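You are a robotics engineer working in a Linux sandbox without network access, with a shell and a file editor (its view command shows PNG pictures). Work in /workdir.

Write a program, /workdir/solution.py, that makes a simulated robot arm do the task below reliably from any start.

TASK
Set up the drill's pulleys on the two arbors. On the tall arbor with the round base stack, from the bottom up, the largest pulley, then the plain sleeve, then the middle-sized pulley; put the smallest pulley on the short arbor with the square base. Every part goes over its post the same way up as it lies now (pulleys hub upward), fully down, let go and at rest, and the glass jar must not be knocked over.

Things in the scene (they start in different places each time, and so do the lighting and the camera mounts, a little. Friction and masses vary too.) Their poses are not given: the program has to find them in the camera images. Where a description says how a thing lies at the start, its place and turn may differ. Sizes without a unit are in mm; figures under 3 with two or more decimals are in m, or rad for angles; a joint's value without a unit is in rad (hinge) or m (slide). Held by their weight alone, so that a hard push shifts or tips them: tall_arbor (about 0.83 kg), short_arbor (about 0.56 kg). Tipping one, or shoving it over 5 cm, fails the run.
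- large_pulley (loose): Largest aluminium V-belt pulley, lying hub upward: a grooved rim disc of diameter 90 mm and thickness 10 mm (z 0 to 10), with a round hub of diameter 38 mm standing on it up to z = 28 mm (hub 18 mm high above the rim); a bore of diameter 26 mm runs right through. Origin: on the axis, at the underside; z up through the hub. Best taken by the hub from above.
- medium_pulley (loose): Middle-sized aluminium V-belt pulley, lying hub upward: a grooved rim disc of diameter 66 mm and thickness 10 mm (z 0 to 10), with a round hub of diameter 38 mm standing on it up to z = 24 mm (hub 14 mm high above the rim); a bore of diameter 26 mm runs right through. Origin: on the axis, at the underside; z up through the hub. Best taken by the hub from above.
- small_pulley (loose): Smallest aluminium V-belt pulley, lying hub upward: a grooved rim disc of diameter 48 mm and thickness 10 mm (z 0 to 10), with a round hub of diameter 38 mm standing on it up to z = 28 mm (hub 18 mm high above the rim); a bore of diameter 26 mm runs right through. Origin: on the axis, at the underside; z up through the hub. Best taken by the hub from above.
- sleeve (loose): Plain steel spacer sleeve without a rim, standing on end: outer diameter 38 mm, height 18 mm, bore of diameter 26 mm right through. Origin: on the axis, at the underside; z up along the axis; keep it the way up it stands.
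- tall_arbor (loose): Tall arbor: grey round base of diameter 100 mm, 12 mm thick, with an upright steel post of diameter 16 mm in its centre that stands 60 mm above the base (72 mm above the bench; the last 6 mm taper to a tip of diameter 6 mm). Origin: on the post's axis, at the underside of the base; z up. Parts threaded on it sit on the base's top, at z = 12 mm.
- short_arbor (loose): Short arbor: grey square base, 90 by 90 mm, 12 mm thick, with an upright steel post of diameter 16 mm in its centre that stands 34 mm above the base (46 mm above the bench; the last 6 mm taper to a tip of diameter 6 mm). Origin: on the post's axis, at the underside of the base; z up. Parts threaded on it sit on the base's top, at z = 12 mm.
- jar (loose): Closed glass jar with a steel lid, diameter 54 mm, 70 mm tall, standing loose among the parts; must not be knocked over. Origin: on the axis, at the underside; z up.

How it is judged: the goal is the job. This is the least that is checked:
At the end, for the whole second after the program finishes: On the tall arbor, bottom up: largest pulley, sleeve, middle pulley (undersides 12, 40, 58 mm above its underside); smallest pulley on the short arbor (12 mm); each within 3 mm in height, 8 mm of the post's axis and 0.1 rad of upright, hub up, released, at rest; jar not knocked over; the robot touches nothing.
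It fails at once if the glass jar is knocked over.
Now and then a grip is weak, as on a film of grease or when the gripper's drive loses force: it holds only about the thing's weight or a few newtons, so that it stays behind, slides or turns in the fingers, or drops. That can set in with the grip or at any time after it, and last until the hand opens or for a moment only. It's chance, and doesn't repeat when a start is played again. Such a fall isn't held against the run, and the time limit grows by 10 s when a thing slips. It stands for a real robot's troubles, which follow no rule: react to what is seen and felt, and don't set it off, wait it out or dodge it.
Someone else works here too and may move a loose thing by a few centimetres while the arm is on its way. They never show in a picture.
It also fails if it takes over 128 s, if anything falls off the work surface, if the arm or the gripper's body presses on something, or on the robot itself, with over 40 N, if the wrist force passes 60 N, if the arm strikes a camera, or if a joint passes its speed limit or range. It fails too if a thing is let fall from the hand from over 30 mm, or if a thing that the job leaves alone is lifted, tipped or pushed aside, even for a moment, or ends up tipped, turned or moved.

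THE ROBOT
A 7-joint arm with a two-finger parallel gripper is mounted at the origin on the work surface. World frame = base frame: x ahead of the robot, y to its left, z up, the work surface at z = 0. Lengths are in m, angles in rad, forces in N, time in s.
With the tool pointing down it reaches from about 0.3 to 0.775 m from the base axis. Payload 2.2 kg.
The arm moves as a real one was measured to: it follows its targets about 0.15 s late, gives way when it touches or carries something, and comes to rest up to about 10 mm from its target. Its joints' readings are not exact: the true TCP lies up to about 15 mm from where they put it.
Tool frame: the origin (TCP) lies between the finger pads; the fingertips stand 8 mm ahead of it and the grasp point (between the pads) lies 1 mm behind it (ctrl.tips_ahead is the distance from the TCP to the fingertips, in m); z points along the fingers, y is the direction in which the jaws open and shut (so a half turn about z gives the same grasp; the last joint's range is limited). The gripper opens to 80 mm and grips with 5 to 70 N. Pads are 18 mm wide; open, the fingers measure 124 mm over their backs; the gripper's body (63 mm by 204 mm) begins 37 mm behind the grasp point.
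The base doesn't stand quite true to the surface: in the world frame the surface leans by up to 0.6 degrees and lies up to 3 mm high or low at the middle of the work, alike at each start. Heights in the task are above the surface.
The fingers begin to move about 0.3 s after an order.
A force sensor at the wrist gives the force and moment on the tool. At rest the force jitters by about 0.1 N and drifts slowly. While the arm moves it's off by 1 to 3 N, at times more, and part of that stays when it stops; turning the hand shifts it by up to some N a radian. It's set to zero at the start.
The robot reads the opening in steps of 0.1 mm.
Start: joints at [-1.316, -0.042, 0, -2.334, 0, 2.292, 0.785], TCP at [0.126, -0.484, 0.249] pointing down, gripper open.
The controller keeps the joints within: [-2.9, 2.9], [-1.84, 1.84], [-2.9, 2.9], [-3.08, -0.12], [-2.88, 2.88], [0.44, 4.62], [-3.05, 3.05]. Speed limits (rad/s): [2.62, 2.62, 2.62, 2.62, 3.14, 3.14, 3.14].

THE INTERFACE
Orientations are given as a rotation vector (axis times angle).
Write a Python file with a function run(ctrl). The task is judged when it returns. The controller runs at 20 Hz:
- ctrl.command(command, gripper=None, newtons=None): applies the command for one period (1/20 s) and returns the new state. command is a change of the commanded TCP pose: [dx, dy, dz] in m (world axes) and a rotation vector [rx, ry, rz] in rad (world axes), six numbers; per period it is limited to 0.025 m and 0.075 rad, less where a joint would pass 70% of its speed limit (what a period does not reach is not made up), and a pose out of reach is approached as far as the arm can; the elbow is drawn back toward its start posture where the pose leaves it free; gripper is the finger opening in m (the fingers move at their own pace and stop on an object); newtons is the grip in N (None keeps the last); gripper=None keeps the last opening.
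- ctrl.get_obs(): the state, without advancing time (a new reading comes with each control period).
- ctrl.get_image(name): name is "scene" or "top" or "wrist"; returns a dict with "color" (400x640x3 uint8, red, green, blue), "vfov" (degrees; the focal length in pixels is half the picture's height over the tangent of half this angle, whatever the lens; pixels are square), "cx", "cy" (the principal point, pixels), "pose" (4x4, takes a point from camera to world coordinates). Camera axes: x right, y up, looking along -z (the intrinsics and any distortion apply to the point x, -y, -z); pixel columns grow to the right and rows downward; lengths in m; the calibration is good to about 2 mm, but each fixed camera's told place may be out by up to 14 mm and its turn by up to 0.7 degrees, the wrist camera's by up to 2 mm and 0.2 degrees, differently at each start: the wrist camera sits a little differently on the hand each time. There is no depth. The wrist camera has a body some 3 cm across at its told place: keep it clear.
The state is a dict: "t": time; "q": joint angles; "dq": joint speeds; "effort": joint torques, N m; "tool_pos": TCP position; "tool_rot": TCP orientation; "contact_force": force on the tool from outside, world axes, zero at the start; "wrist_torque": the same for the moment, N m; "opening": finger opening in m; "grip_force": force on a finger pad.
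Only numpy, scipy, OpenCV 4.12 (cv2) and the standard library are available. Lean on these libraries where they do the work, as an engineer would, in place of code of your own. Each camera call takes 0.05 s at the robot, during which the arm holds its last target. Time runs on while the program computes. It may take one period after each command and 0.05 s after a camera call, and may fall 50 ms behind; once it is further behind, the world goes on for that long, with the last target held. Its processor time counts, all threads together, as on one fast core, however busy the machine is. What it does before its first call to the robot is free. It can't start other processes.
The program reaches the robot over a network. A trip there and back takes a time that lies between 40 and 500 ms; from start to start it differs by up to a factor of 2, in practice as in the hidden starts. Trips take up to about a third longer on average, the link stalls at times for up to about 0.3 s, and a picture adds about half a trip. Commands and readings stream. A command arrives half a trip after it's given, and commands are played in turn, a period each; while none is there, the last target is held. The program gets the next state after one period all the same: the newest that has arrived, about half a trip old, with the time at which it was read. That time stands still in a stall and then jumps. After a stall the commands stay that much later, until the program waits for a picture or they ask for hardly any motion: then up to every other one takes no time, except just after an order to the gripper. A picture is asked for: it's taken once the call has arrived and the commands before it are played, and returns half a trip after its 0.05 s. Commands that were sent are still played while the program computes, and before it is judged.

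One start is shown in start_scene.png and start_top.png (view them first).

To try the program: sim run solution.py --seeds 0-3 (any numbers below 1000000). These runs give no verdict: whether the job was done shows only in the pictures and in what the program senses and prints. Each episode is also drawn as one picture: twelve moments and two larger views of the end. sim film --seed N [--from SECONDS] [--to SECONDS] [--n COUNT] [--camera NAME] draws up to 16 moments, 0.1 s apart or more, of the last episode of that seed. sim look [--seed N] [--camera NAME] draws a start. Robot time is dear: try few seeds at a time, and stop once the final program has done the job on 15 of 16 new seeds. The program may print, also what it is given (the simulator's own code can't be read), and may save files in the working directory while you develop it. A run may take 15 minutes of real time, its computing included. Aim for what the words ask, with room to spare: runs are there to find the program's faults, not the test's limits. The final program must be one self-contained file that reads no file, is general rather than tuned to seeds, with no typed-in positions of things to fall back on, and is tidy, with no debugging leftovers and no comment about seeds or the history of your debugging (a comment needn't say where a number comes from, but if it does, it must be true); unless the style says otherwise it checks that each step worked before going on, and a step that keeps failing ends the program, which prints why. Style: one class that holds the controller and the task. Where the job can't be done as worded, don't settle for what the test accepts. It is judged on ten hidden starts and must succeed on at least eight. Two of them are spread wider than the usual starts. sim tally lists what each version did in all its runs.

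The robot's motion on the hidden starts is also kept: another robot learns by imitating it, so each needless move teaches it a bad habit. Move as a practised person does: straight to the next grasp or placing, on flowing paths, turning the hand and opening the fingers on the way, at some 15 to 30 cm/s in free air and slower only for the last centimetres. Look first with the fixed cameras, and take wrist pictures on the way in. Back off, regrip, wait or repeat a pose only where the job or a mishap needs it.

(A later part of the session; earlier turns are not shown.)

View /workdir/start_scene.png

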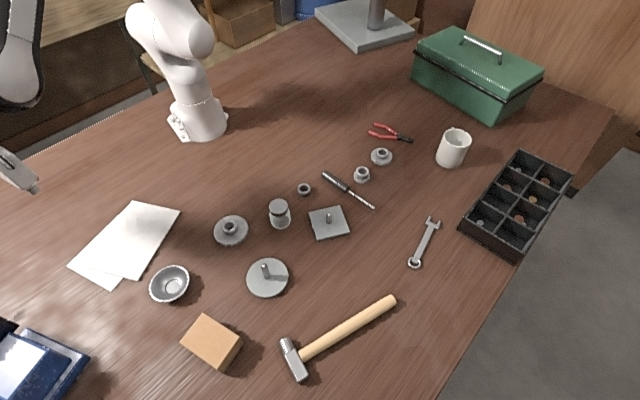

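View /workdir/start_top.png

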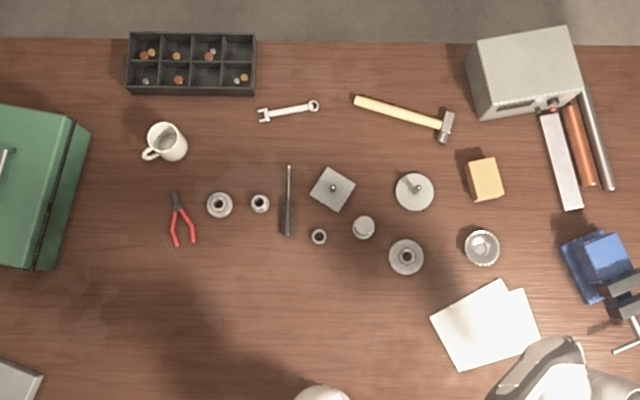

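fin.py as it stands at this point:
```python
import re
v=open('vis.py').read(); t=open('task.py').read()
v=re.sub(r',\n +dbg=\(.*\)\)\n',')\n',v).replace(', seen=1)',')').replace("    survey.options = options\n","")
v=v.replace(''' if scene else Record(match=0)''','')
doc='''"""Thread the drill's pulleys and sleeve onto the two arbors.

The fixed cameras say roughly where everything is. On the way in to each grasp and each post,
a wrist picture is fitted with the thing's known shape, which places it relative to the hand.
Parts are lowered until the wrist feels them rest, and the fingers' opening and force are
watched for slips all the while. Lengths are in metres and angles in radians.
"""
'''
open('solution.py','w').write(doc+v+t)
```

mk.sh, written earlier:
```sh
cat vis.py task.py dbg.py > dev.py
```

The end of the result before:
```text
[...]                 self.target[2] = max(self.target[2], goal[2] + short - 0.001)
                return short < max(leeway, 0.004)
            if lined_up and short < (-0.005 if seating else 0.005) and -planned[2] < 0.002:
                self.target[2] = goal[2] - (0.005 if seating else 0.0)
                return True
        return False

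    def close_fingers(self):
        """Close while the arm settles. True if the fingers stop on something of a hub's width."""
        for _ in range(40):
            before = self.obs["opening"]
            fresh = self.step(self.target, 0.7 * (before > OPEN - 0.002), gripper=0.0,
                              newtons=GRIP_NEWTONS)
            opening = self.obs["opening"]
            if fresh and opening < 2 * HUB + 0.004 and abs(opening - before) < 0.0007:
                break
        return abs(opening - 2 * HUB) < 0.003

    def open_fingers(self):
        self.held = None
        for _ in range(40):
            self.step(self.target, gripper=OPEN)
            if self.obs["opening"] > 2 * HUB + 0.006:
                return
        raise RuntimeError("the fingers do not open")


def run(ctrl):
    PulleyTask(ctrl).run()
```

```bash
cd /workdir && python3 fin.py && wc -l solution.py && sed -n 1,480p solution.py
```

```bash
cd /workdir && sed -n 481,1000p solution.py; cat fin.py mk.sh ed.py
```

```text
976 solution.py
"""Thread the drill's pulleys and sleeve onto the two arbors.

The fixed cameras say roughly where everything is. On the way in to each grasp and each post,
a wrist picture is fitted with the thing's known shape, which places it relative to the hand.
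Parts are lowered until the wrist feels them rest, and the fingers' opening and force are
watched for slips all the while. Lengths are in metres and angles in radians.
"""
from collections import deque
from itertools import product
from types import SimpleNamespace as Record

import cv2
import numpy as np
from scipy import ndimage
from scipy.spatial.transform import Rotation

# ---------------------------------------------------------------- the things
# A solid is (radius, bottom, top); the square base's "radius" is half its side.
BORE, HUB = 0.013, 0.019


def shape(solids, bore=False, post=0.0, square=False):
    top = max(post, solids[-1][2])
    return Record(solids=solids, bore=bore, post=post, square=square, top=top,
                  radius=solids[0][0] * (np.sqrt(2) if square else 1))


SHAPES = {
    "large_pulley": shape([(0.045, 0, 0.010), (HUB, 0.010, 0.028)], bore=True),
    "medium_pulley": shape([(0.033, 0, 0.010), (HUB, 0.010, 0.024)], bore=True),
    "small_pulley": shape([(0.024, 0, 0.010), (HUB, 0.010, 0.028)], bore=True),
    "sleeve": shape([(HUB, 0, 0.018)], bore=True),
    "tall_arbor": shape([(0.050, 0, 0.012)], post=0.072),
    "short_arbor": shape([(0.045, 0, 0.012)], post=0.046, square=True),
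    "jar": shape([(0.027, 0, 0.070)]),
}


def upside_down(form):
    return shape([(r, form.top - high, form.top - low) for r, low, high in form.solids[::-1]], True)


def ring(radius, z, square=False, count=48):
    angle = np.arange(count) * 2 * np.pi / count
    xy = np.c_[np.cos(angle), np.sin(angle)]
    if square:
        xy /= np.abs(xy).max(axis=1, keepdims=True)
    return np.c_[radius * xy, np.full(count, z)]


def prism(radius, bottom, top, square=False):
    return np.vstack([ring(radius, bottom, square), ring(radius, top, square)])


def pose_of(position, rotvec=(0, 0, 0)):
    pose = np.eye(4)
    pose[:3, :3] = Rotation.from_rotvec(rotvec).as_matrix()
    pose[:3, 3] = position
    return pose


def carry(pose, points):
    return points @ pose[:3, :3].T + pose[:3, 3]


def tilt_of(pose):
    return np.arccos(np.clip(pose[2, 2], -1, 1))


def bodies(form, pose):
    """The corner points of each convex piece of a thing, its post last."""
    pieces = [prism(*solid, form.square and i == 0) for i, solid in enumerate(form.solids)]
    if form.post:
        pieces.append(prism(0.0085, form.solids[-1][2], form.post))
    return [carry(pose, piece) for piece in pieces]


# ---------------------------------------------------------------- vision
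WORK_AREA = ((0.2, 0.85), (-0.55, 0.55))    # x and y ranges searched by the overhead camera
CELL = 0.0025
CLUTTER_TOP = 0.10                          # height assumed for bulky unknown things

# How far a guessed pose may be out: x, y, z and the turns about them.
ON_BENCH = (0.01, 0.01, 0.003, 0, 0, 0)
UPRIGHT = (0.01, 0.01, 0.01, 0, 0, 0)
ANY_LEAN = (0.01, 0.01, 0.01, 0.2, 0.2, 0)
ON_POST = (0.003, 0.003, 0.001, 0, 0, 0)
IN_FINGERS = (0.001, 0.0012, 0.004, 0, 0.08, 0)    # in the tool frame: it may slide and swivel


def make_view(image):
    """A picture as two layers: 'warmth' (high on wood, low on metal) and brightness."""
    rgb = cv2.GaussianBlur(image["color"].astype(np.float32), (0, 0), 0.7) + 8
    layers = cv2.merge([cv2.log(rgb[..., 0] / rgb[..., 2]), rgb[..., 1] / rgb[..., 1].mean()])
    height, width = layers.shape[:2]
    return Record(layers=layers, pose=image["pose"], eye=image["pose"][:3, 3],
                  centre=np.array([image["cx"], image["cy"]]),
                  focal=height / 2 / np.tan(np.radians(image["vfov"]) / 2),
                  clear=np.ones((height, width), np.uint8))


def project(view, points):
    local = (points - view.eye) @ view.pose[:3, :3]
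    depth = np.maximum(-local[..., 2:], 0.01)
    return view.centre + view.focal * local[..., :2] * (1, -1) / depth


def sample(layer, pixels):
    """A layer's values at a two-dimensional array of pixels; zero outside the picture."""
    return cv2.remap(layer, pixels.astype(np.float32), None, cv2.INTER_LINEAR)


def unhidden(view, pieces):
    """The mask of the view's pixels that the given convex pieces leave clear."""
    mask = view.clear.copy()
    for piece in pieces:
        hull = cv2.convexHull(np.round(project(view, piece)).astype(np.int32))
        cv2.fillConvexPoly(mask, hull, 0)
    return mask


def outline(view, form, pose, count):
    """Points on a thing's silhouette and round its bore: their places in the world, their
    normals in the picture (pointing away from the metal), and which are on the bore."""
    pieces = bodies(form, pose)
    hulls = [cv2.convexHull(project(view, p).astype(np.float32), returnPoints=False)[:, 0]
             for p in pieces]
    loops = [piece[hull] for piece, hull in zip(pieces, hulls)]
    polygons = [project(view, loop).astype(np.float32) for loop in loops]
    loops = loops[:len(form.solids)]
    if form.bore:
        loops.append(carry(pose, ring(BORE, form.top)))
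    points, normals, inner = [], [], []
    for index, loop in enumerate(loops):
        is_bore = index == len(form.solids)
        loop = np.vstack([loop, loop[:1]])
        pixels = project(view, loop)
        arc = np.r_[0, np.cumsum(np.linalg.norm(np.diff(pixels, axis=0), axis=1))]
        n = count // 2 if index else count
        at = (np.arange(n) + 0.5) * arc[-1] / n
        spots = np.column_stack([np.interp(at, arc, column) for column in loop.T])
        along = np.diff(pixels, axis=0)[np.searchsorted(arc, at) - 1]
        normal = along[:, ::-1] * (1, -1) / np.linalg.norm(along, axis=1, keepdims=True)
        uv = project(view, spots)
        normal *= np.sign(np.sum(normal * (uv - uv.mean(axis=0)))) * (-1 if is_bore else 1)
        others = [] if is_bore else polygons[:index] + polygons[index + 1:]
        keep = [all(cv2.pointPolygonTest(other, tuple(p), False) < 0 for other in others)
                for p in uv + normal]
        points.append(spots[keep])
        normals.append(normal[keep])
        inner.append(np.full(sum(keep), is_bore))
    return np.vstack(points), np.vstack(normals), np.concatenate(inner)


def edge_strength(rise, inner):
    """How much a change of the two layers along an outline's normal looks like its edge."""
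    warmth, light = rise[..., 0], rise[..., 1]
    return np.where(inner, -0.5 * light, warmth + 0.1 * np.abs(light))


def search(view, form, pose, reach, step=0.003):
    """The best few sideways shifts of a thing by how well its outline meets edges."""
    points, normals, inner = outline(view, form, pose, 40)
    ticks = np.arange(-reach, reach + step / 2, step)
    shifts = np.stack(np.meshgrid(ticks, ticks, [0.0], indexing="ij"), -1).reshape(-1, 3)
    pixels = project(view, points + shifts[:, None])
    gap = normals * max(1.3, step * view.focal / np.linalg.norm(pose[:3, 3] - view.eye))
    seen = sample(view.clear, pixels + gap) & sample(view.clear, pixels - gap)
    rise = sample(view.layers, pixels + gap) - sample(view.layers, pixels - gap)
    votes = np.clip(edge_strength(rise, inner) / 0.2, -1, 1)
    score = ((votes * seen).sum(axis=1) / (seen.sum(axis=1) + 0.2 * len(points)))
    score = score.reshape(len(ticks), -1).astype(np.float32)
    peaks = np.flatnonzero(score == cv2.dilate(score, np.ones((5, 5))))
    best = peaks[np.argsort(-score.flat[peaks])[:3]]
    return [(score.flat[i], pose_of(shifts[i]) @ pose) for i in best]


def refine(view, form, pose, spread, windows=(0.005, 0.003, 0.002, 0.0015)):
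    """Fit a thing's outline to the picture's edges. spread says how far each of the six
    pose values (place, then turn) is expected to be out; the windows are in metres."""
    start, spread, change = pose, np.array(spread), np.zeros(6)
    scale = view.focal / np.linalg.norm(pose[:3, 3] - view.eye)
    for window in windows:
        points, normals, inner = outline(view, form, pose, 96)
        pixels = project(view, points)
        half = max(2.5, window * scale)
        ticks = np.arange(-half - 1, half + 1.01, 0.5)
        rays = pixels[:, None] + ticks[:, None] * normals[:, None]
        seen = sample(view.clear, rays).all(axis=1)
        profile = sample(view.layers, rays)
        strength = edge_strength(profile[:, 4:] - profile[:, :-4], inner[:, None])
        peak = np.clip(strength.argmax(axis=1), 1, strength.shape[1] - 2)
        before, top, after = (strength[np.arange(len(peak)), peak + k] for k in (-1, 0, 1))
        vertex = 0.5 * (after - before) / np.maximum(2 * top - before - after, 1e-6)
        miss = ticks[2:-2][peak] + 0.5 * np.clip(vertex, -1, 1)
        found = seen & (top > 0.035)
        motion = np.empty((len(points), 6))
        for axis, unit in enumerate(np.eye(3) * 1e-4):
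            for column, move in ((axis, unit), (axis + 3, np.cross(unit, points - pose[:3, 3]))):
                motion[:, column] = np.sum((project(view, points + move) - pixels) * normals, 1)
        motion *= spread / 1e-4
        step = np.zeros(6)
        for width in (half, half / 2, max(0.7, half / 5)):
            weight = found / (1 + ((miss - motion @ step) / width) ** 2) ** 2 / 2
            normal = motion.T * weight
            step = np.linalg.solve(normal @ motion + np.eye(6), normal @ miss - change)
        change += step
        pose = pose_of(start[:3, 3] + (change * spread)[:3], (change * spread)[3:])
        pose[:3, :3] = pose[:3, :3] @ start[:3, :3]
    agree = found & (np.abs(miss - motion @ step) < max(0.8, 0.0007 * scale))
    return Record(pose=pose, seen=seen.mean(), match=agree.sum() / max(seen.sum(), 20))


def locate(view, form, guess, reach=0.06, spread=UPRIGHT, tries=3):
    """Find a thing near a guessed pose; the best fit is returned, however poor."""
    spread = np.array(spread, float)
    turns = [0.0]
    if form.square:
        turns, spread[5] = [-0.2, 0.0, 0.2], 0.2
    starts = []
    for turn in turns:
        starts += search(view, form, guess @ pose_of((0, 0, 0), (0, 0, turn)), reach)
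    starts.sort(key=lambda start: -start[0])
    fits = []
    for _, pose in starts[:tries]:
        fits.append(refine(view, form, pose, spread))
        if abs(fits[-1].pose[2, 3] - guess[2, 3]) > 0.025:
            fits[-1].match = 0.0    # something else of another size, at an impossible height
        if fits[-1].match > 0.8:
            break
    return max(fits, key=lambda fit: fit.match)


def rim_points(view, form, pose):
    """The points of a part's circular edges that the view shows, in the part's own frame."""
    eye = carry(np.linalg.inv(pose), view.eye)
    radius, bottom, top = form.solids[0]
    foot = ring(radius, bottom)
    groups = [(ring(BORE, form.top), view.clear), (ring(HUB, form.top), view.clear),
              (foot[foot[:, :2] @ eye[:2] > radius ** 2], view.clear)]
    if top < form.top:
        groups.append((ring(radius, top), unhidden(view, bodies(form, pose)[-1:])))
    return np.vstack([points[sample(mask, project(view, carry(pose, points))[None])[0] > 0]
                      for points, mask in groups if len(points)])


def fit_rims(view, form, guess, spread, axes=np.eye(3)):
    """Fit a part by all its circular edges at once, which also works with grey metal behind
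    it. spread is the guess's likely error along and about the given axes. The search is a
    cross-entropy one, as single edge points are too easily taken for their neighbours."""
    points = rim_points(view, form, guess)
    on_top = points[:, 2] == form.top
    if on_top.sum() < 15:
        return Record(pose=guess, match=0.0)
    along = (project(view, carry(guess, points + 0.01 * np.cross((0, 0, 1), points)))
             - project(view, carry(guess, points)))
    normals = along[:, ::-1] * (1, -1) / np.linalg.norm(along, axis=1, keepdims=True)
    pivot = carry(guess, np.array([0, 0, form.top - 0.005]))
    arms = carry(guess, points) - pivot
    layers = cv2.merge([view.layers[..., 0], np.log(view.layers[..., 1])])
    scale = view.focal / np.linalg.norm(pivot - view.eye)
    random = np.random.default_rng(0)
    mean, covariance = np.zeros(6), np.eye(6)
    for blur in (0.001, 0.001, 0.0006, 0.0006, 0.00035, 0.00035, 0.00035):
        gap = normals * max(1.2, blur * scale)
        trials = random.multivariate_normal(mean, covariance, 400)
        shifts, turns = (half @ axes.T for half in np.hsplit(trials * spread, 2))
        turned = arms @ Rotation.from_rotvec(turns).as_matrix().transpose(0, 2, 1)
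        pixels = project(view, pivot + shifts[:, None] + turned)
        seen = sample(view.clear, pixels + gap) & sample(view.clear, pixels - gap)
        rise = np.abs(sample(layers, pixels + gap) - sample(layers, pixels - gap)).sum(axis=2)
        support = seen * rise / (rise + 0.12)
        match = support.mean(axis=1)
        elite = np.argsort(0.004 * np.sum(trials ** 2, axis=1) - match)[:25]
        mean, covariance = trials[elite].mean(axis=0), 1.3 * np.cov(trials[elite].T)
    best = elite[0]
    pose = pose_of(pivot + shifts[best], turns[best]) @ pose_of(-pivot) @ guess
    return Record(pose=pose, match=min(match[best], support[best, on_top].mean()))


def finger_pieces(tool, opening):
    """Boxes round the two fingers, as the wrist camera sees them."""
    corners = [(x, opening / 2 + y, z) for x in (-0.012, 0.012)
               for y, z in ((-0.002, 0.010), (0.016, 0.010), (-0.002, -0.04), (0.04, -0.04))]
    return [carry(tool, np.array(corners) * (1, side, 1)) for side in (1, -1)]


def bench_map(view):
    """The overhead picture laid out on the bench: each cell's place, how much it looks like
    grey metal (0 to 1), and whether anything at all covers the wood there."""
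    xs, ys = (np.arange(low, high, CELL) for low, high in WORK_AREA)
    places = np.stack(np.meshgrid(xs, ys, [0.01], indexing="ij"), -1)[:, :, 0]
    layers = sample(view.layers, project(view, places))
    wood = np.dstack([cv2.medianBlur(np.clip(layers[..., i] * gain, 0, 255).astype(np.uint8), 141)
                      / gain for i, gain in enumerate((250, 100))])
    contrast = np.maximum(wood[..., 0] - np.percentile(layers[..., 0], 3), 0.05)
    cooler = (wood[..., 0] - layers[..., 0]) / contrast
    warmer, lighter = layers[..., 0] - wood[..., 0], layers[..., 1] / wood[..., 1]
    covered = ((cooler > 0.35) | (warmer > 0.15) | (lighter > 1.35)
               | ((warmer > 0.06) & (lighter > 1.1)))
    return Record(places=places, grey=np.clip(1.3 * cooler, 0, 1).astype(np.float32),
                  covered=covered)


def candidates(bench, form, count=3):
    """The poses at which a thing's footprint best matches the grey patches on the bench."""
    radius = form.solids[0][0]
    half = int((form.radius + 0.012) / CELL)
    u, v = np.mgrid[-half:half + 1, -half:half + 1] * CELL
    turns = np.arange(0, np.pi / 2, np.pi / 14) if form.square else [0.0]
    errors = []
    for turn in turns:
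        a, b = u * np.cos(turn) + v * np.sin(turn), v * np.cos(turn) - u * np.sin(turn)
        out = np.maximum(abs(a), abs(b)) if form.square else np.hypot(a, b)
        template = np.clip((radius - out) / 0.004 + 0.75, 0, 1)
        if form.bore:
            template *= np.clip((out - BORE) / 0.004 + 1, 0, 1)
        weight = (out < radius + 0.009) * np.where((out > radius - 0.009) | (out < BORE), 1, 0.3)
        weight /= weight.sum()
        errors.append(cv2.filter2D(bench.grey ** 2, -1, weight) + np.sum(weight * template ** 2)
                      - 2 * cv2.filter2D(bench.grey, -1, weight * template))
    error, best_turn = np.min(errors, axis=0), np.argmin(errors, axis=0)
    lows = np.flatnonzero(error == cv2.erode(error, np.ones((19, 19))))
    lows = lows[np.argsort(error.flat[lows])[:count]]
    return [(error.flat[i], pose_of(bench.places.reshape(-1, 3)[i] * (1, 1, 0),
                                    (0, 0, turns[best_turn.flat[i]])))
            for i in lows if error.flat[i] < error.flat[lows[0]] + 0.07]


def survey(top, scene, bench, names):
    """Find the named things with the fixed cameras, no two in the same place."""
    options = []
    for name in names:
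        form = SHAPES[name]
        for error, guess in candidates(bench, form):
            fit = locate(top, form, guess, reach=0.015, spread=ON_BENCH, tries=1)
            check = locate(scene, form, fit.pose, reach=0.045, spread=ON_BENCH, tries=1)
            options.append((fit.match + 0.5 * check.match - 3 * error, name, fit))
    found = {}
    for _, name, fit in sorted(options, key=lambda option: -option[0]):
        taken = any(np.linalg.norm(fit.pose[:2, 3] - p[:2, 3]) < 0.04 for p in found.values())
        if name not in found and not taken and fit.match > 0.35:
            found[name] = fit.pose
    return found


def clutter_points(bench, found):
    """Rows of (x, y, height) for what covers the bench besides the things found. Heights
    are not seen from above: nothing is taken to stand much taller than it is wide."""
    covered = cv2.morphologyEx(bench.covered.astype(np.uint8), cv2.MORPH_OPEN, np.ones((2, 2)))
    for name, pose in found.items():
        near = np.linalg.norm(bench.places[..., :2] - pose[:2, 3], axis=2)
        covered[near < SHAPES[name].radius + 0.005 + 0.2 * SHAPES[name].solids[-1][2]] = 0
    covered = cv2.morphologyEx(covered, cv2.MORPH_CLOSE, np.ones((3, 3))) > 0
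    half_width = ndimage.distance_transform_edt(covered) * CELL
    heights = np.zeros(covered.shape)
    for radius in (0.0, 0.006, 0.010, 0.014, 0.020, 0.027):
        if (half_width > radius).any():
            spread = ndimage.distance_transform_edt(half_width <= radius) * CELL
            heights[spread <= 1.5 * radius] = 0.012 + 2 * radius if radius < 0.027 else CLUTTER_TOP
    points = np.dstack([bench.places[..., :2], heights])[::2, ::2]
    return points[covered[::2, ::2]]


# ---------------------------------------------------------------- the hand
# A hand state is (x, y, z, lean about x, lean about y, yaw); with no lean it points down.
PERIOD = 0.05
OPEN = 0.058                # finger opening for going round a hub
GRIP_NEWTONS = 40
PALM = 0.038                # from the TCP back to the gripper's body
YAW_RANGE = 1.75            # the hand's turn either way from the arm's own bearing
CRUISE, TURN_RATE = 0.26, 1.2
NEAREST_REACH = 0.38        # nearer the base the joints have to turn too fast
# What joint friction holds back while the hand sinks (the reverse while it rises): reach
# from the base, height and outward lean.
DRAG_REACH, DRAG_HEIGHT, DRAG_LEAN = 0.0073, 0.002, 0.018
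CALM = np.array([0.008, 0.008, 0.002, 0.03, 0.03, 0.03])   # little enough motion to learn from
STICKING = np.array([0.003, 0.003, 0.004, 0.02, 0.02, 0.02])  # errors that friction explains
HEADROOM = 0.022            # kept between whatever flies and whatever stands


def tool_pose(state):
    pose = pose_of(state[:3], (state[3], state[4], 0))
    pose[:3, :3] = pose[:3, :3] @ Rotation.from_euler("xz", (np.pi, state[5])).as_matrix()
    return pose


def lean_between(start, end):
    """The x and y parts of the rotation vector that takes one direction to another."""
    axis = np.cross(start, end)
    sine = np.linalg.norm(axis)
    return axis[:2] * np.arctan2(sine, np.dot(start, end)) / max(sine, 1e-9)


def hand_state(pose, near_yaw):
    lean = lean_between((0, 0, -1), pose[:3, 2])
    ahead = Rotation.from_rotvec((*-lean, 0)).apply(pose[:3, 0])
    turn = (np.arctan2(ahead[1], ahead[0]) - near_yaw + np.pi) % (2 * np.pi) - np.pi
    return np.r_[pose[:3, 3], lean, near_yaw + turn]


def sideways(difference):
    """Roughly how far a difference of hand states shifts the fingers, leaving out height."""
    return np.linalg.norm(difference[:2]) + 0.03 * np.linalg.norm(difference[3:])


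def route(start, goal, shares):
    """Hand states along the straight line between two, bowed out if it nears the base."""
    def line(share):
        return start + share[:, None] * (goal - start)

    probes = np.linspace(0.1, 0.9, 9)
    least = min(NEAREST_REACH, np.linalg.norm(start[:2]), np.linalg.norm(goal[:2]))
    lacking = least - np.linalg.norm(line(probes)[:, :2], axis=1)
    bow = max(0.0, np.max(lacking / (probes * (1 - probes))))
    states = line(shares)
    states[:, :2] *= 1 + (bow * shares * (1 - shares) / np.linalg.norm(states[:, :2], axis=1))[:, None]
    return states


def ease(fraction, ramp):
    """Progress from 0 to 1 at a steady pace, with smooth ramps of the given share at each end."""
    fine = np.linspace(0, 1, 101)
    pace = np.sin(np.pi / 2 * np.minimum(np.minimum(fine, 1 - fine) / ramp, 1)) ** 1.5
    progress = np.r_[0, np.cumsum(pace[1:] + pace[:-1])]
    return np.interp(fraction, fine, progress / progress[-1])


# ---------------------------------------------------------------- the task
STACKS = {"tall_arbor": ("large_pulley", "sleeve", "medium_pulley"),
          "short_arbor": ("small_pulley",)}
# Fingertip height above each part's underside. The large pulley is held high on its hub so
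# that the tall post stays clear of the gripper's body.
TIP_HEIGHT = {"large_pulley": 0.018, "medium_pulley": 0.014, "small_pulley": 0.015,
              "sleeve": 0.0075}
ATTEMPTS = 5
CLEAR_OUTLINE, FAIR_OUTLINE = 0.75, 0.6  # shares of an outline that lie on edges
GOOD_RIMS = 0.4                         # a match of rims that stands by itself
FAINT_RIMS = 0.28                       # enough where the fingers bear it out


class PulleyTask:
    """Holds the controller, what is known of the scene, and the steps of the job."""

    def __init__(self, ctrl):
        self.ctrl = ctrl
        self.obs = ctrl.get_obs()
        self.target = hand_state(self.tool(), 0.0)  # where the hand is meant to be
        self.pace = np.zeros(6)                     # its change over the last period
        self.sinking = 0.0                          # its recent course: 1 down, -1 up
        self.trim = np.zeros(6)                     # the rest of its error, learnt from readings
        self.lasting = np.zeros(6)                  # the part of the trim kept between moves
        self.command = self.target.copy()           # the commanded state
        self.recent = deque([self.command] * 6, maxlen=6)
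        self.mount = None                           # the wrist camera in the tool frame
        self.surveyed = {}                          # poses from the fixed cameras
        self.sighted = {}                           # latest poses from the wrist camera
        self.offsets = {}                           # first sighting less survey, by thing
        self.clutter = np.empty((0, 3))
        self.stacked = {arbor: [] for arbor in STACKS}
        self.held = None                            # the part in the fingers
        self.in_hand = None                         # its pose in the tool frame
        self.grasp = None                           # the hand's state as it took it

    # ---- the job
    def run(self):
        try:
            self.look_over_bench()
            for part, arbor in self.working_order():
                self.fit_part(part, arbor)
            print("All four parts are seated.")
        except (RuntimeError, self.ctrl.MotionError) as reason:
            print(f"Stopped: {reason}")
        self.rise_clear()

    def look_over_bench(self):
        for _ in range(3):
            top, scene = self.picture("top"), self.picture("scene")
            bench = bench_map(top)
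            self.surveyed = survey(top, scene, bench, SHAPES)
```

```text
            missing = [name for name in SHAPES if name not in self.surveyed]
            if not missing:
                self.clutter = clutter_points(bench, self.surveyed)
                self.mount = self.camera_mount()
                return
        raise RuntimeError(f"the fixed cameras do not show {', '.join(missing)}")

    def camera_mount(self):
        """Measured while the arm is still at rest, so picture and reading agree."""
        camera = self.picture("wrist").pose
        return np.linalg.inv(self.tool()) @ camera

    def working_order(self):
        """The tall stack in order, with the small pulley fitted in where the route is shortest."""
        tall, short = ([(part, arbor) for part in parts] for arbor, parts in STACKS.items())

        def length(order):
            stops = [self.target[:2]] + [self.pose(name)[:2, 3] for job in order for name in job]
            return np.linalg.norm(np.diff(stops, axis=0), axis=1).sum()

        return min((tall[:i] + short + tall[i:] for i in range(len(tall) + 1)), key=length)

    def fit_part(self, part, arbor):
        """Get one part onto its arbor. One that seems to have fallen into place by itself is
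        felt for with the fingers before it counts."""
        may_be_on = None
        for _ in range(ATTEMPTS):
            self.find_part(part, may_be_on)
            in_place = self.on_seat(self.pose(part), arbor)
            if not self.pick(part):
                may_be_on = None if in_place else may_be_on
                continue
            if in_place:
                self.open_fingers()
            if in_place or self.place(part, arbor):
                self.stacked[arbor].append(part)
                return
            may_be_on = arbor
        raise RuntimeError(f"{part} is not on {arbor} after {ATTEMPTS} attempts")

    def find_part(self, part, may_be_on):
        """Fly to just above the part and see exactly how it lies. Failing that, look from
        higher up, and then with the fixed cameras."""
        for height, reach in ((0.08, 0.07), (0.17, 0.13)):
            if self.look_from_above(part, may_be_on, height, reach):
                return
            print(f"{part} is not where it was expected.")
        self.search_bench(part)
        if not self.look_from_above(part, may_be_on, 0.11, 0.07):
            raise RuntimeError(f"{part} cannot be found standing the right way up")

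    def look_from_above(self, part, may_be_on, height, reach):
        above = self.grasp_state(part)
        above[2:5] = above[2] + height, 0, 0
        if np.linalg.norm(above[:2] - self.target[:2]) < 0.03:
            above[5] = self.target[5]
        self.fly(above, gripper=OPEN)
        return self.sight_part(part, reach, may_be_on)

    def pick(self, part):
        """Lower the open fingers round the hub and close them."""
        goal = self.grasp_state(part)
        if np.linalg.norm(goal[:2] - self.target[:2]) > 0.045 or abs(goal[5] - self.target[5]) > 0.4:
            self.fly(goal + (0, 0, 0.06, 0, 0, 0), headroom=0.012)
            self.sight_part(part, 0.03)
            goal = self.grasp_state(part)
        mouth = goal[2] + SHAPES[part].top - TIP_HEIGHT[part] + 0.004
        if not self.lower(goal, mouth, tolerance=0.005):
            print(f"The fingers did not get down round {part}.")
            return False
        return self.take_hold(part)

    def take_hold(self, part):
        if not self.close_fingers():
            print(f"The fingers closed to {self.obs['opening'] * 1000:.0f} mm, not on {part}.")
            self.open_fingers()
            return False
        self.held, self.grasp = part, self.measured()
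        self.in_hand = np.linalg.inv(self.tool()) @ self.pose(part)
        self.in_hand[1, 3] = 0.0
        return True

    def regrip(self):
        """Call off the lift, let go and take the part afresh where it lies."""
        part = self.held
        print(f"The grip on {part} is weak; taking it afresh.")
        self.step(self.grasp)
        self.open_fingers()
        self.sighted[part] = tool_pose(self.grasp) @ self.in_hand
        return self.lower(self.grasp, self.grasp[2], tolerance=0.005) and self.take_hold(part)

    def place(self, part, arbor):
        """Carry the held part to its post, thread it on, let go and see that it is seated."""
        for _ in range(3):
            if not self.find_post(arbor):
                return False
            goal = self.seat_state(arbor)
            free_post = SHAPES[arbor].post - self.stack_height(arbor)
            if self.lower(goal, goal[2] + free_post + 0.003, tolerance=0.0045,
                          leeway=min(0.02, free_post - 0.008)):
                self.open_fingers()
                return self.sight_on_post(self.wrist_view()[0], part, arbor)
            if not self.held:
                return False
            print(f"{part} did not go down the post.")
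        raise RuntimeError(f"{part} will not go over the post of {arbor}")

    def find_post(self, arbor):
        """Bring the held part above the post and see both. False if the part is lost."""
        back, lift = 0.0, 0.03
        for _ in range(ATTEMPTS):
            above = self.seat_state(arbor)
            above[:2] -= back * np.array([np.cos(above[5]), np.sin(above[5])])
            above[2] += SHAPES[arbor].post - self.stack_height(arbor) + lift
            if not self.fly(above):
                if not (self.held and self.regrip()):
                    return False
            elif not self.sight_arbor(arbor):
                print(f"{arbor} is hidden or has been moved.")
                back, lift = back + 0.045, lift + 0.03
            elif np.linalg.norm(self.seat_state(arbor)[:2] - self.target[:2]) < 0.035:
                return True
            else:
                back, lift = 0.0, 0.03
        raise RuntimeError(f"{self.held} cannot be brought above the post of {arbor}")

    def search_bench(self, part):
        """Take the arm out of the overhead camera's way and look for a lost part."""
        bearing = np.copysign(1.2, self.target[1])
        self.fly(np.array([0.4 * np.cos(bearing), 0.4 * np.sin(bearing), 0.25, 0, 0, bearing]))
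        self.wait(0.3)
        top, scene = self.picture("top"), self.picture("scene")
        loose = [name for name in SHAPES if name not in sum(self.stacked.values(), [])]
        found = survey(top, scene, bench_map(top), loose)
        if part not in found:
            raise RuntimeError(f"{part} is lost")
        self.sighted[part] = pose_of(self.survey_offset()) @ found[part]

    # ---- what is known of the scene
    def survey_offset(self):
        """What to add to the fixed cameras' places to get the arm's. A median, as any one
        thing may have been moved in between."""
        return np.median([np.zeros(3), *self.offsets.values()], axis=0)

    def pose(self, name):
        if name in self.sighted:
            return self.sighted[name]
        return pose_of(self.survey_offset()) @ self.surveyed[name]

    def note(self, name, pose):
        self.offsets.setdefault(name, pose[:3, 3] - self.surveyed[name][:3, 3])
        self.sighted[name] = pose

    def form(self, name):
        """A thing's shape; for an arbor, with the parts that are on it so far."""
        form = SHAPES[name]
        solids = list(form.solids)
        for part in self.stacked.get(name, ()):
            level = solids[-1][2]
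            solids += [(r, level + low, level + high) for r, low, high in SHAPES[part].solids]
        return shape(solids, form.bore, form.post, form.square)

    def stack_height(self, arbor):
        return self.form(arbor).solids[-1][2]

    def seat(self, arbor):
        return self.pose(arbor)[:3, 3] + (0, 0, self.stack_height(arbor))

    def on_seat(self, pose, arbor):
        miss = pose[:3, 3] - self.seat(arbor)
        return np.linalg.norm(miss[:2]) < 0.007 and abs(miss[2]) < 0.004

    def standing(self):
        """The things that stand on the bench by themselves."""
        gone = sum(self.stacked.values(), [self.held])
        return [name for name in SHAPES if name not in gone]

    def obstacles(self, apart_from=None):
        """Rows of (x, y, top, weight), leaving out whatever stands at the given place.
        Clutter weighs less, as its height is only a bound."""
        rows = [np.c_[self.clutter + self.survey_offset(), np.full(len(self.clutter), 0.3)]]
        for name in self.standing():
            pose = self.pose(name)
            if apart_from is None or np.linalg.norm(pose[:2, 3] - apart_from[:2]) > 0.018:
                points = np.vstack(bodies(self.form(name), pose))[::2]
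                rows.append(np.c_[points, np.ones(len(points))])
        return np.vstack(rows)

    # ---- seeing
    def picture(self, camera):
        image = self.ctrl.get_image(camera)
        self.obs = self.ctrl.get_obs()
        self.recent.extend([self.recent[-1]] * 3)
        return make_view(image)

    def wrist_view(self):
        """A wrist picture with the fingers masked out, and the tool's pose as it was taken."""
        view = self.picture("wrist")
        tool = view.pose @ np.linalg.inv(self.mount)
        view.clear = unhidden(view, finger_pieces(tool, self.obs["opening"]))
        return view, tool

    def sight_part(self, part, reach, may_be_on=None):
        """See how a loose part lies; it may have fallen, even onto the given arbor."""
        view, _ = self.wrist_view()
        form = SHAPES[part]
        fit = self.fit_loose(view, form, [self.pose(part)], reach)
        if fit.match < CLEAR_OUTLINE:
            place = np.r_[self.pose(part)[:2, 3], self.survey_offset()[2]]
            propped = place + (0, 0, form.radius * np.sin(0.3))
            guesses = [pose_of(propped, 0.3 * axis) for axis in ring(1, 0, count=6)]
            fit = self.fit_loose(view, form, [self.pose(part), pose_of(place), *guesses], reach)
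            turned = self.fit_loose(view, upside_down(form), [pose_of(place)], reach)
            if len(form.solids) > 1 and turned.match > max(CLEAR_OUTLINE, fit.match + 0.1):
                raise RuntimeError(f"{part} lies hub down, and this program cannot turn it over")
        self.sight_neighbours(view, part)
        if may_be_on and fit.match < CLEAR_OUTLINE and self.sight_on_post(view, part, may_be_on):
            return True
        if fit.match < FAIR_OUTLINE:
            return False
        if tilt_of(fit.pose) < 0.14:
            fit = refine(view, form, pose_of(fit.pose[:3, 3]), UPRIGHT)
        self.note(part, fit.pose)
        return True

    def fit_loose(self, view, form, guesses, reach):
        """The best fit from any of the guesses that is mostly in view and clear of the posts."""
        posts = np.array([self.pose(arbor)[:2, 3] for arbor in STACKS])
        fits = [locate(view, form, guess, reach, ANY_LEAN) for guess in guesses]
        for fit in fits:
            if fit.seen < 0.5 or np.linalg.norm(posts - fit.pose[:2, 3], axis=1).min() < 0.022:
                fit.match = 0.0
        return max(fits, key=lambda fit: fit.match)

    def sight_arbor(self, arbor):
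        """See how the held part sits in the fingers, and the arbor past it."""
        view, tool = self.wrist_view()
        form = SHAPES[self.held]
        fit = fit_rims(view, form, tool @ self.in_hand, IN_FINGERS, tool[:3, :3])
        if fit.match > GOOD_RIMS:
            self.in_hand = np.linalg.inv(tool) @ fit.pose
        wider = shape([(r + 0.0015, low, high) for r, low, high in form.solids])
        view.clear = unhidden(view, bodies(wider, tool @ self.in_hand))
        fit = locate(view, self.form(arbor), self.pose(arbor), spread=(0.01, 0.01, 0.004, 0, 0, 0))
        if fit.match < FAIR_OUTLINE or fit.seen < 0.22:
            return False
        self.note(arbor, fit.pose)
        self.sight_neighbours(view, arbor)
        return True

    def sight_neighbours(self, view, centre):
        """Bring up to date the tall things near enough to be in the hand's way."""
        for name in ("jar", *STACKS):
            pose = self.pose(name)
            if name != centre and np.linalg.norm(pose[:2, 3] - self.pose(centre)[:2, 3]) < 0.18:
                fit = locate(view, self.form(name), pose, reach=0.045, tries=1,
                             spread=(0.01, 0.01, 0.003, 0, 0, 0))
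                if fit.match > CLEAR_OUTLINE and fit.seen > 0.4:
                    self.note(name, fit.pose)

    def sight_on_post(self, view, part, arbor):
        """True if the view shows the part on its seat."""
        view.clear = unhidden(view, bodies(SHAPES[arbor], self.pose(arbor))[-1:])
        fit = fit_rims(view, SHAPES[part], pose_of(self.seat(arbor)), ON_POST)
        if fit.match < FAINT_RIMS or not self.on_seat(fit.pose, arbor):
            return False
        self.sighted[part] = fit.pose
        return True

    # ---- planning
    def hand_boxes(self):
        """The moving pieces in the tool frame: centre x, y, half sizes x, y, and lowest z."""
        camera = self.mount[:3, 3]
        boxes = [(0, 0, 0.011, OPEN / 2 + 0.020, self.ctrl.tips_ahead),
                 (0, 0, 0.032, 0.102, -PALM),
                 (camera[0], camera[1], 0.02, 0.02, camera[2] + 0.02)]
        if self.held:
            radius = SHAPES[self.held].radius
            boxes.append((0, 0, radius, radius, self.in_hand[2, 3]))
        return np.array(boxes)

    def gaps(self, state, points, boxes):
        """The sideways gap from each of the hand's boxes to each point."""
        c, s = np.cos(state[5]), np.sin(state[5])
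        local = (points[:, :2] - state[:2]) @ np.array([[c, s], [s, -c]])
        beyond = np.abs(local - boxes[:, None, :2]) - boxes[:, None, 2:4]
        return np.linalg.norm(np.maximum(beyond, 0), axis=2) + np.minimum(beyond.max(axis=2), 0)

    def best_yaw(self, position, axis=(0, 0, 1)):
        """The yaw with room round the hand that needs the least turning. Once the hand is
        there it keeps its yaw unless space is tight. A leaning part is taken with level jaws."""
        points = self.obstacles(apart_from=position)
        points = points[np.linalg.norm(points[:, :2] - position[:2], axis=1) < 0.15]
        boxes = self.hand_boxes()[:3]
        over = 2 * (position[2] - boxes[:, 4:] - points[:, 2])
        bearing = np.arctan2(position[1], position[0])
        there = np.linalg.norm(position[:2] - self.target[:2]) < 0.06
        room, turning, centring = (0.012, 1.2, 0.0) if there else (0.025, 0.5, 0.2)

        def cost(yaw):
            gaps = np.maximum(self.gaps(np.r_[position, 0, 0, yaw], points, boxes), over)
            crowding = points[:, 3] * np.maximum(1 - gaps / room, 0) ** 2
            roll = axis[0] * np.sin(yaw) - axis[1] * np.cos(yaw)
            return (10 * crowding.max(axis=1, initial=0).sum() + 100 * roll ** 2
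                    + turning * abs(yaw - self.target[5]) + centring * (yaw - bearing) ** 2)

        yaws = self.target[5] + np.arange(-70, 71) * 0.075
        return min(yaws[np.abs(yaws - bearing) < YAW_RANGE + 0.2 * there], key=cost)

    def grasp_state(self, part):
        pose = self.pose(part)
        position = carry(pose, np.array([0, 0, TIP_HEIGHT[part] + self.ctrl.tips_ahead]))
        axis = pose[:3, 2]
        return np.r_[position, lean_between((0, 0, 1), axis), self.best_yaw(position, axis)]

    def seat_state(self, arbor):
        """The hand's state with the held part level and fully down on the arbor."""
        seat = self.seat(arbor)
        state = np.r_[0, 0, 0, 0, 0, self.best_yaw(seat + (0, 0, self.in_hand[2, 3]))]
        part = tool_pose(state) @ self.in_hand
        if tilt_of(part) > 0.08:
            state[3:5] = np.clip(lean_between(part[:3, 2], (0, 0, 1)), -0.35, 0.35)
        state[:3] = seat - (tool_pose(state) @ self.in_hand)[:3, 3]
        return state

    def safe_heights(self, states, headroom):
        """For each hand state, the lowest height at which it clears what stands beneath."""
        points, boxes = self.obstacles(), self.hand_boxes()
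        heights = []
        for state in states:
            near = points[np.abs(points[:, :2] - state[:2]).max(axis=1) < 0.14]
            under = self.gaps(state, near, boxes) < 0.02
            heights.append(np.max(under * (near[:, 2] + boxes[:, 4:]), initial=0) + headroom)
        return np.maximum(heights, boxes[:, 4].max() + self.survey_offset()[2] + headroom)

    def flight_path(self, goal, headroom):
        """One arc that arrives at the goal sinking: the climb, the crossing and the descent
        overlap as far as the things beneath allow."""
        start = self.target
        shares = np.linspace(0, 1, 25)
        floors = self.safe_heights(route(start, goal, shares), headroom)
        span, turn = np.linalg.norm((goal - start)[:2]), np.abs(goal - start)[3:].max()
        end = max(goal[2], floors[-1])
        summit = max(end + min(0.2 * span, 0.022), floors.max(), start[2])
        cross = max(span / CRUISE, turn / TURN_RATE, 0.2) + 0.45
        climb = 0.2 + 2.0 * np.sqrt(summit - start[2])
        sink = max(0.5, (summit - end) / 0.06)
        for delay, late in sorted(product(np.arange(0, 1.3, 0.05), np.arange(0, 1.6, 0.1)), key=sum):
            total = max(delay + cross + late, climb + 0.3 * (summit > end))
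            times = np.linspace(0, total, 60)
            share = ease((times - delay) / cross, min(0.5, 0.5 / cross))
            path = route(start, goal, share)
            path[:, 2] = (start[2] + (summit - start[2]) * ease(times / climb, 0.5) - (summit - end)
                          * 2 * ease((1 + (times - total) / min(sink, total)) / 2, 0.5))
            under_way = share * (span + 0.1 * turn) > 0.002
            if np.all(path[under_way, 2] > np.interp(share[under_way], shares, floors) - 0.004):
                break
        lengths = np.linalg.norm(np.diff(path[:, :3], axis=0), axis=1)
        times = np.r_[0, np.cumsum(np.maximum(np.diff(times), lengths / CRUISE))]
        ticks = np.linspace(0, times[-1], int(np.ceil(times[-1] / PERIOD)) + 1)[1:]
        return np.column_stack([np.interp(ticks, times, column) for column in path.T])

    # ---- moving
    def tool(self):
        return pose_of(self.obs["tool_pos"], self.obs["tool_rot"])

    def measured(self):
        return hand_state(self.tool(), self.target[5])

    def step(self, target, learn=0.0, **fingers):
        """Command one period. With learn, the trim moves toward the gap between the arm
        and where it should have got to by now. False if no new reading came."""
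        travel = (target - self.target)[:3] * (0.5, 0.5, 1)
        distance = np.linalg.norm(travel)
        self.sinking += (-travel[2] / max(distance, 1e-9) - self.sinking) * min(1, distance / 0.003)
        x, y = target[:2] / np.linalg.norm(target[:2])
        drag = np.array([DRAG_REACH * x, DRAG_REACH * y, -DRAG_HEIGHT,
                         DRAG_LEAN * y, -DRAG_LEAN * x, 0])
        if not np.any(learn):
            self.trim += (self.lasting - self.trim) * min(1, distance / 0.05)
        change = target + self.trim + self.sinking * drag - self.command
        change /= max(1, np.linalg.norm(change[:3]) / 0.022, np.linalg.norm(change[3:]) / 0.072)
        command = self.command + change
        turn = tool_pose(command)[:3, :3] @ tool_pose(self.command)[:3, :3].T
        move = np.r_[change[:3], Rotation.from_matrix(turn).as_rotvec()]
        before, self.obs = self.obs["t"], self.ctrl.command(move, **fingers)
        self.pace, self.target, self.command = target - self.target, target.copy(), command
        self.recent.append(target + self.trim)
        fresh = self.obs["t"] > before
        if fresh and np.any(learn):
            due = np.mean(list(self.recent)[:4], axis=0)
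            calm = 1 / (1 + ((self.recent[-1] - self.recent[0]) / CALM) ** 2)
            self.trim += 0.2 * learn * calm * (due - self.measured() - self.trim)
            self.trim = np.clip(self.trim, -0.05, 0.05)
            self.lasting = self.trim - np.clip(self.trim, -STICKING, STICKING)
        self.watch_grip()
        return fresh

    def watch_grip(self):
        """Keep track of the held part, and notice when the fingers close on nothing."""
        if not self.held:
            return
        if self.obs["opening"] > 2 * HUB - 0.006:
            self.sighted[self.held] = self.tool() @ self.in_hand
        else:
            print(f"{self.held} slipped out of the fingers.")
            x, y = self.pose(self.held)[:2, 3]
            self.sighted[self.held] = pose_of((x, y, self.survey_offset()[2]))
            self.held = None

    def wait(self, seconds, **fingers):
        for _ in range(round(seconds / PERIOD)):
            self.step(self.target, **fingers)

    def fly(self, goal, headroom=HEADROOM, **fingers):
        """Move through free air. Gives up, returning False, if the grip fails before the
        held part has left the bench or if the part is lost on the way."""
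        carrying = self.held
        for state in self.flight_path(goal, headroom):
            self.step(state, **fingers)
            if self.held != carrying:
                for share in (0.7, 0.55, 0.4):
                    self.step(self.target + share * self.pace)
                return False
            if (carrying and self.obs["grip_force"] < GRIP_NEWTONS / 2
                    and np.linalg.norm((state - self.grasp)[:3]) < 0.018):
                return False
        return True

    def rise_clear(self):
        if self.mount is not None:
            start = self.target.copy()
            rise = max(self.safe_heights([start], HEADROOM + 0.01)[0] - start[2], 0)
            for share in ease(np.linspace(0, 1, 15)[1:], 0.5):
                self.step(start + (0, 0, share * rise, 0, 0, 0))

    def lower(self, goal, mouth, tolerance, leeway=0.0):
        """Sink to the goal, passing the height of the mouth only once lined up with it.
        With a leeway, go on until the held part is felt to rest, up to that much early.
        False if something else is touched, the part is lost or the goal is not reached."""
        carrying, seating = self.held, leeway > 0
        speed = self.pace / PERIOD
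        limit = np.array([0.14, 0.14, 0.17, 0.6, 0.6, 1.0])
        bottom = goal[2] - (0.014 if seating else 0.0)
        learn = np.array([1, 1, 0 if seating else 1, 0.5, 0.5, 0.5])
        forces = deque([self.obs["contact_force"][2]], maxlen=12)
        lined_up = False
        for _ in range(120):
            planned = goal - self.target
            lined_up |= sideways(goal - self.measured()) < tolerance and self.target[2] < mouth + 0.015
            floor = bottom if lined_up else mouth + 3 * sideways(planned)
            wanted = np.clip(7 * planned, -limit, limit)
            wanted[2] = -min(limit[2], max(0.09, 4 * (self.target[2] - mouth)),
                             0.028 + 3.2 * max(-planned[2] - 0.003, 0),
                             max(self.target[2] - floor, 0) / (2.5 * PERIOD))
            speed = np.clip(wanted, speed - limit / 4, speed + limit / 4)
            speed[2] = max(speed[2], wanted[2])
            while not self.step(self.target + speed * PERIOD, learn):
                speed *= 0.6
            if self.held != carrying:
                self.target[2] = self.measured()[2] + 0.005
                return False
            force, short = self.obs["contact_force"][2], self.measured()[2] - goal[2]
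            push = force - np.median(forces)
            if push < 2:
                forces.append(force)
            if push > (3.5 if short < 0.004 else 7):
                self.target[2] = max(self.target[2], goal[2] + short - 0.001)
                return short < max(leeway, 0.004)
            if lined_up and short < (-0.005 if seating else 0.005) and -planned[2] < 0.002:
                self.target[2] = goal[2] - (0.005 if seating else 0.0)
                return True
        return False

    def close_fingers(self):
        """Close while the arm settles. True if the fingers stop on something of a hub's width."""
        for _ in range(40):
            before = self.obs["opening"]
            fresh = self.step(self.target, 0.7 * (before > OPEN - 0.002), gripper=0.0,
                              newtons=GRIP_NEWTONS)
            opening = self.obs["opening"]
            if fresh and opening < 2 * HUB + 0.004 and abs(opening - before) < 0.0007:
                break
        return abs(opening - 2 * HUB) < 0.003

    def open_fingers(self):
        self.held = None
        for _ in range(40):
            self.step(self.target, gripper=OPEN)
            if self.obs["opening"] > 2 * HUB + 0.006:
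                return
        raise RuntimeError("the fingers do not open")


def run(ctrl):
    PulleyTask(ctrl).run()
import re
v=open('vis.py').read(); t=open('task.py').read()
v=re.sub(r',\n +dbg=\(.*\)\)\n',')\n',v).replace(', seen=1)',')').replace("    survey.options = options\n","")
v=v.replace(''' if scene else Record(match=0)''','')
doc='''"""Thread the drill's pulleys and sleeve onto the two arbors.

The fixed cameras say roughly where everything is. On the way in to each grasp and each post,
a wrist picture is fitted with the thing's known shape, which places it relative to the hand.
Parts are lowered until the wrist feels them rest, and the fingers' opening and force are
watched for slips all the while. Lengths are in metres and angles in radians.
"""
'''
open('solution.py','w').write(doc+v+t)
cat vis.py task.py dbg.py > dev.py
import re
class Ed:
    def __init__(s,f): s.f=f; s.s=open(f).read()
    def rep(s,a,b):
        assert a in s.s,a
        s.s=s.s.replace(a,b); open(s.f,'w').write(s.s)
    def method(s,name,new):
        a=s.s.index('    def %s('%name); m=re.search(r'\n\n(    def |    # ----|\ndef )',s.s[a:])
        s.s=s.s[:a]+new.strip('\n')+s.s[a+m.start():]; open(s.f,'w').write(s.s)
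```

```bash
cd /workdir && cat dbg.py; grep -rn MotionError --include=*.py . | head; cat > e9.py <<'E'
from ed import Ed
e=Ed('task.py')
e.rep('''    states[:, :2] *= 1 + (bow * shares * (1 - shares) / np.linalg.norm(states[:, :2], axis=1))[:, None]
''','''    outward = states[:, :2] / np.linalg.norm(states[:, :2], axis=1, keepdims=True)
    states[:, :2] += outward * (bow * shares * (1 - shares))[:, None]
''')
e.rep('''        if np.linalg.norm(goal[:2] - self.target[:2]) > 0.045 or abs(goal[5] - self.target[5]) > 0.4:
''','''        away = goal - self.target
        if np.linalg.norm(away[:2]) > 0.045 or abs(away[5]) > 0.4:
''')
e.rep('''        for delay, late in sorted(product(np.arange(0, 1.3, 0.05), np.arange(0, 1.6, 0.1)), key=sum):
''','''        timings = product(np.arange(0, 1.3, 0.05), np.arange(0, 1.6, 0.1))
        for delay, late in sorted(timings, key=sum):
''')
e.rep('''            lined_up |= sideways(goal - self.measured()) < tolerance and self.target[2] < mouth + 0.015
''','''            if self.target[2] < mouth + 0.015 and sideways(goal - self.measured()) < tolerance:
                lined_up = True
''')
E
python3 e9.py; python3 fin.py; awk 'length>100{print FILENAME": "FNR}' solution.py; sh mk.sh; sim run dev.py --seeds 24
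```

```text


# ---- development wrapper
import pickle, os, time
DROP=None
def run(ctrl):
    dropped=set();cnt=[0,0]
    rec=dict(log=[],pics=[],ev=[])
    class C:
        tips_ahead=ctrl.tips_ahead; MotionError=ctrl.MotionError
        def get_obs(s): return ctrl.get_obs()
        def command(s,m,**k):
            if DROP and T.held and T.held not in dropped:
                cnt[0]+=1
                if DROP(T,cnt[0]): dropped.add(T.held); cnt[0]=0; cnt[1]=6; print('TEST DROP',T.held,T.obs['t'])
            if cnt[1]>0: cnt[1]-=1; k=dict(k,gripper=.043 if cnt[1] else 0.0)
            o=ctrl.command(m,**k); rec['log'].append(dict(o,target=T.target.copy(),trim=T.trim.copy(),sent=T.command.copy(),k=k,ph=ph[-1])); return o
        def get_image(s,n):
            im=ctrl.get_image(n); rec['pics'].append(dict(im,name=n,obs=ctrl.get_obs(),ph=ph[-1],fits=[],held=T.held,in_hand=T.in_hand,mount=T.mount,stacked={k:list(v) for k,v in T.stacked.items()})); return im
    T=PulleyTask(C()); ph=['']
    def wrap(n):
        f=getattr(T,n)
        def g(*a,**k):
            ph.append(n); r=f(*a,**k); ph.pop()
            rec['ev'].append((T.obs['t'],n,[x for x in a if isinstance(x,str)],r,T.measured(),a[0] if a and isinstance(a[0],np.ndarray) else None,T.obs['contact_force'],T.obs['opening'])); return r
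        setattr(T,n,g)
    for n in 'fly lower close_fingers open_fingers sight_part sight_arbor sight_on_post search_bench regrip'.split(): wrap(n)
    G=globals()
    def wf(n):
        f=G[n]
        def g(v,form,guess,*a,**k):
            r=f(v,form,guess,*a,**k); rec['pics'][-1]['fits'].append((n,form,guess.copy(),Record(**{**vars(r),'pose':r.pose.copy()}))); return r
        G[n]=g
    wf('locate'); wf('fit_rims')
    try: T.run()
    finally:
        rec['options']=[(a,b,c.pose[:3,3]) for a,b,c in survey.options]; rec['clutter']=T.clutter; rec['surveyed']=T.surveyed
        fn='data/r_%d.pkl'%os.getpid(); pickle.dump(rec,open(fn,'wb')); print(fn)
./dbg.py:10:        tips_ahead=ctrl.tips_ahead; MotionError=ctrl.MotionError
./task.py:110:        except (RuntimeError, self.ctrl.MotionError) as reason:
./solution.py:472:        except (RuntimeError, self.ctrl.MotionError) as reason:
./drop.py:452:        except (RuntimeError, self.ctrl.MotionError) as reason:
./drop.py:964:        tips_ahead=ctrl.tips_ahead; MotionError=ctrl.MotionError
./dev.py:452:        except (RuntimeError, self.ctrl.MotionError) as reason:
./dev.py:964:        tips_ahead=ctrl.tips_ahead; MotionError=ctrl.MotionError
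./drop2.py:447:        except (RuntimeError, self.ctrl.MotionError) as reason:
./drop2.py:938:        tips_ahead=ctrl.tips_ahead; MotionError=ctrl.MotionError
seed 24: ran (41.53 s, 0.58 s of it while the program computed)
  peaks (forces smoothed over 0.04 s; joint_speed as a share of its limit): {'wrist_N': 7.47, 'joint_speed': 0.36}; upsets: ['large_pulley was moved 35 mm at 10.0 s']
  printed:
    The grip on small_pulley is weak; taking it afresh.
    All four parts are seated.
    data/r_7955.pkl
seed 24 drawn, picture: /workdir/pics/film_25_24.png
1 run
```

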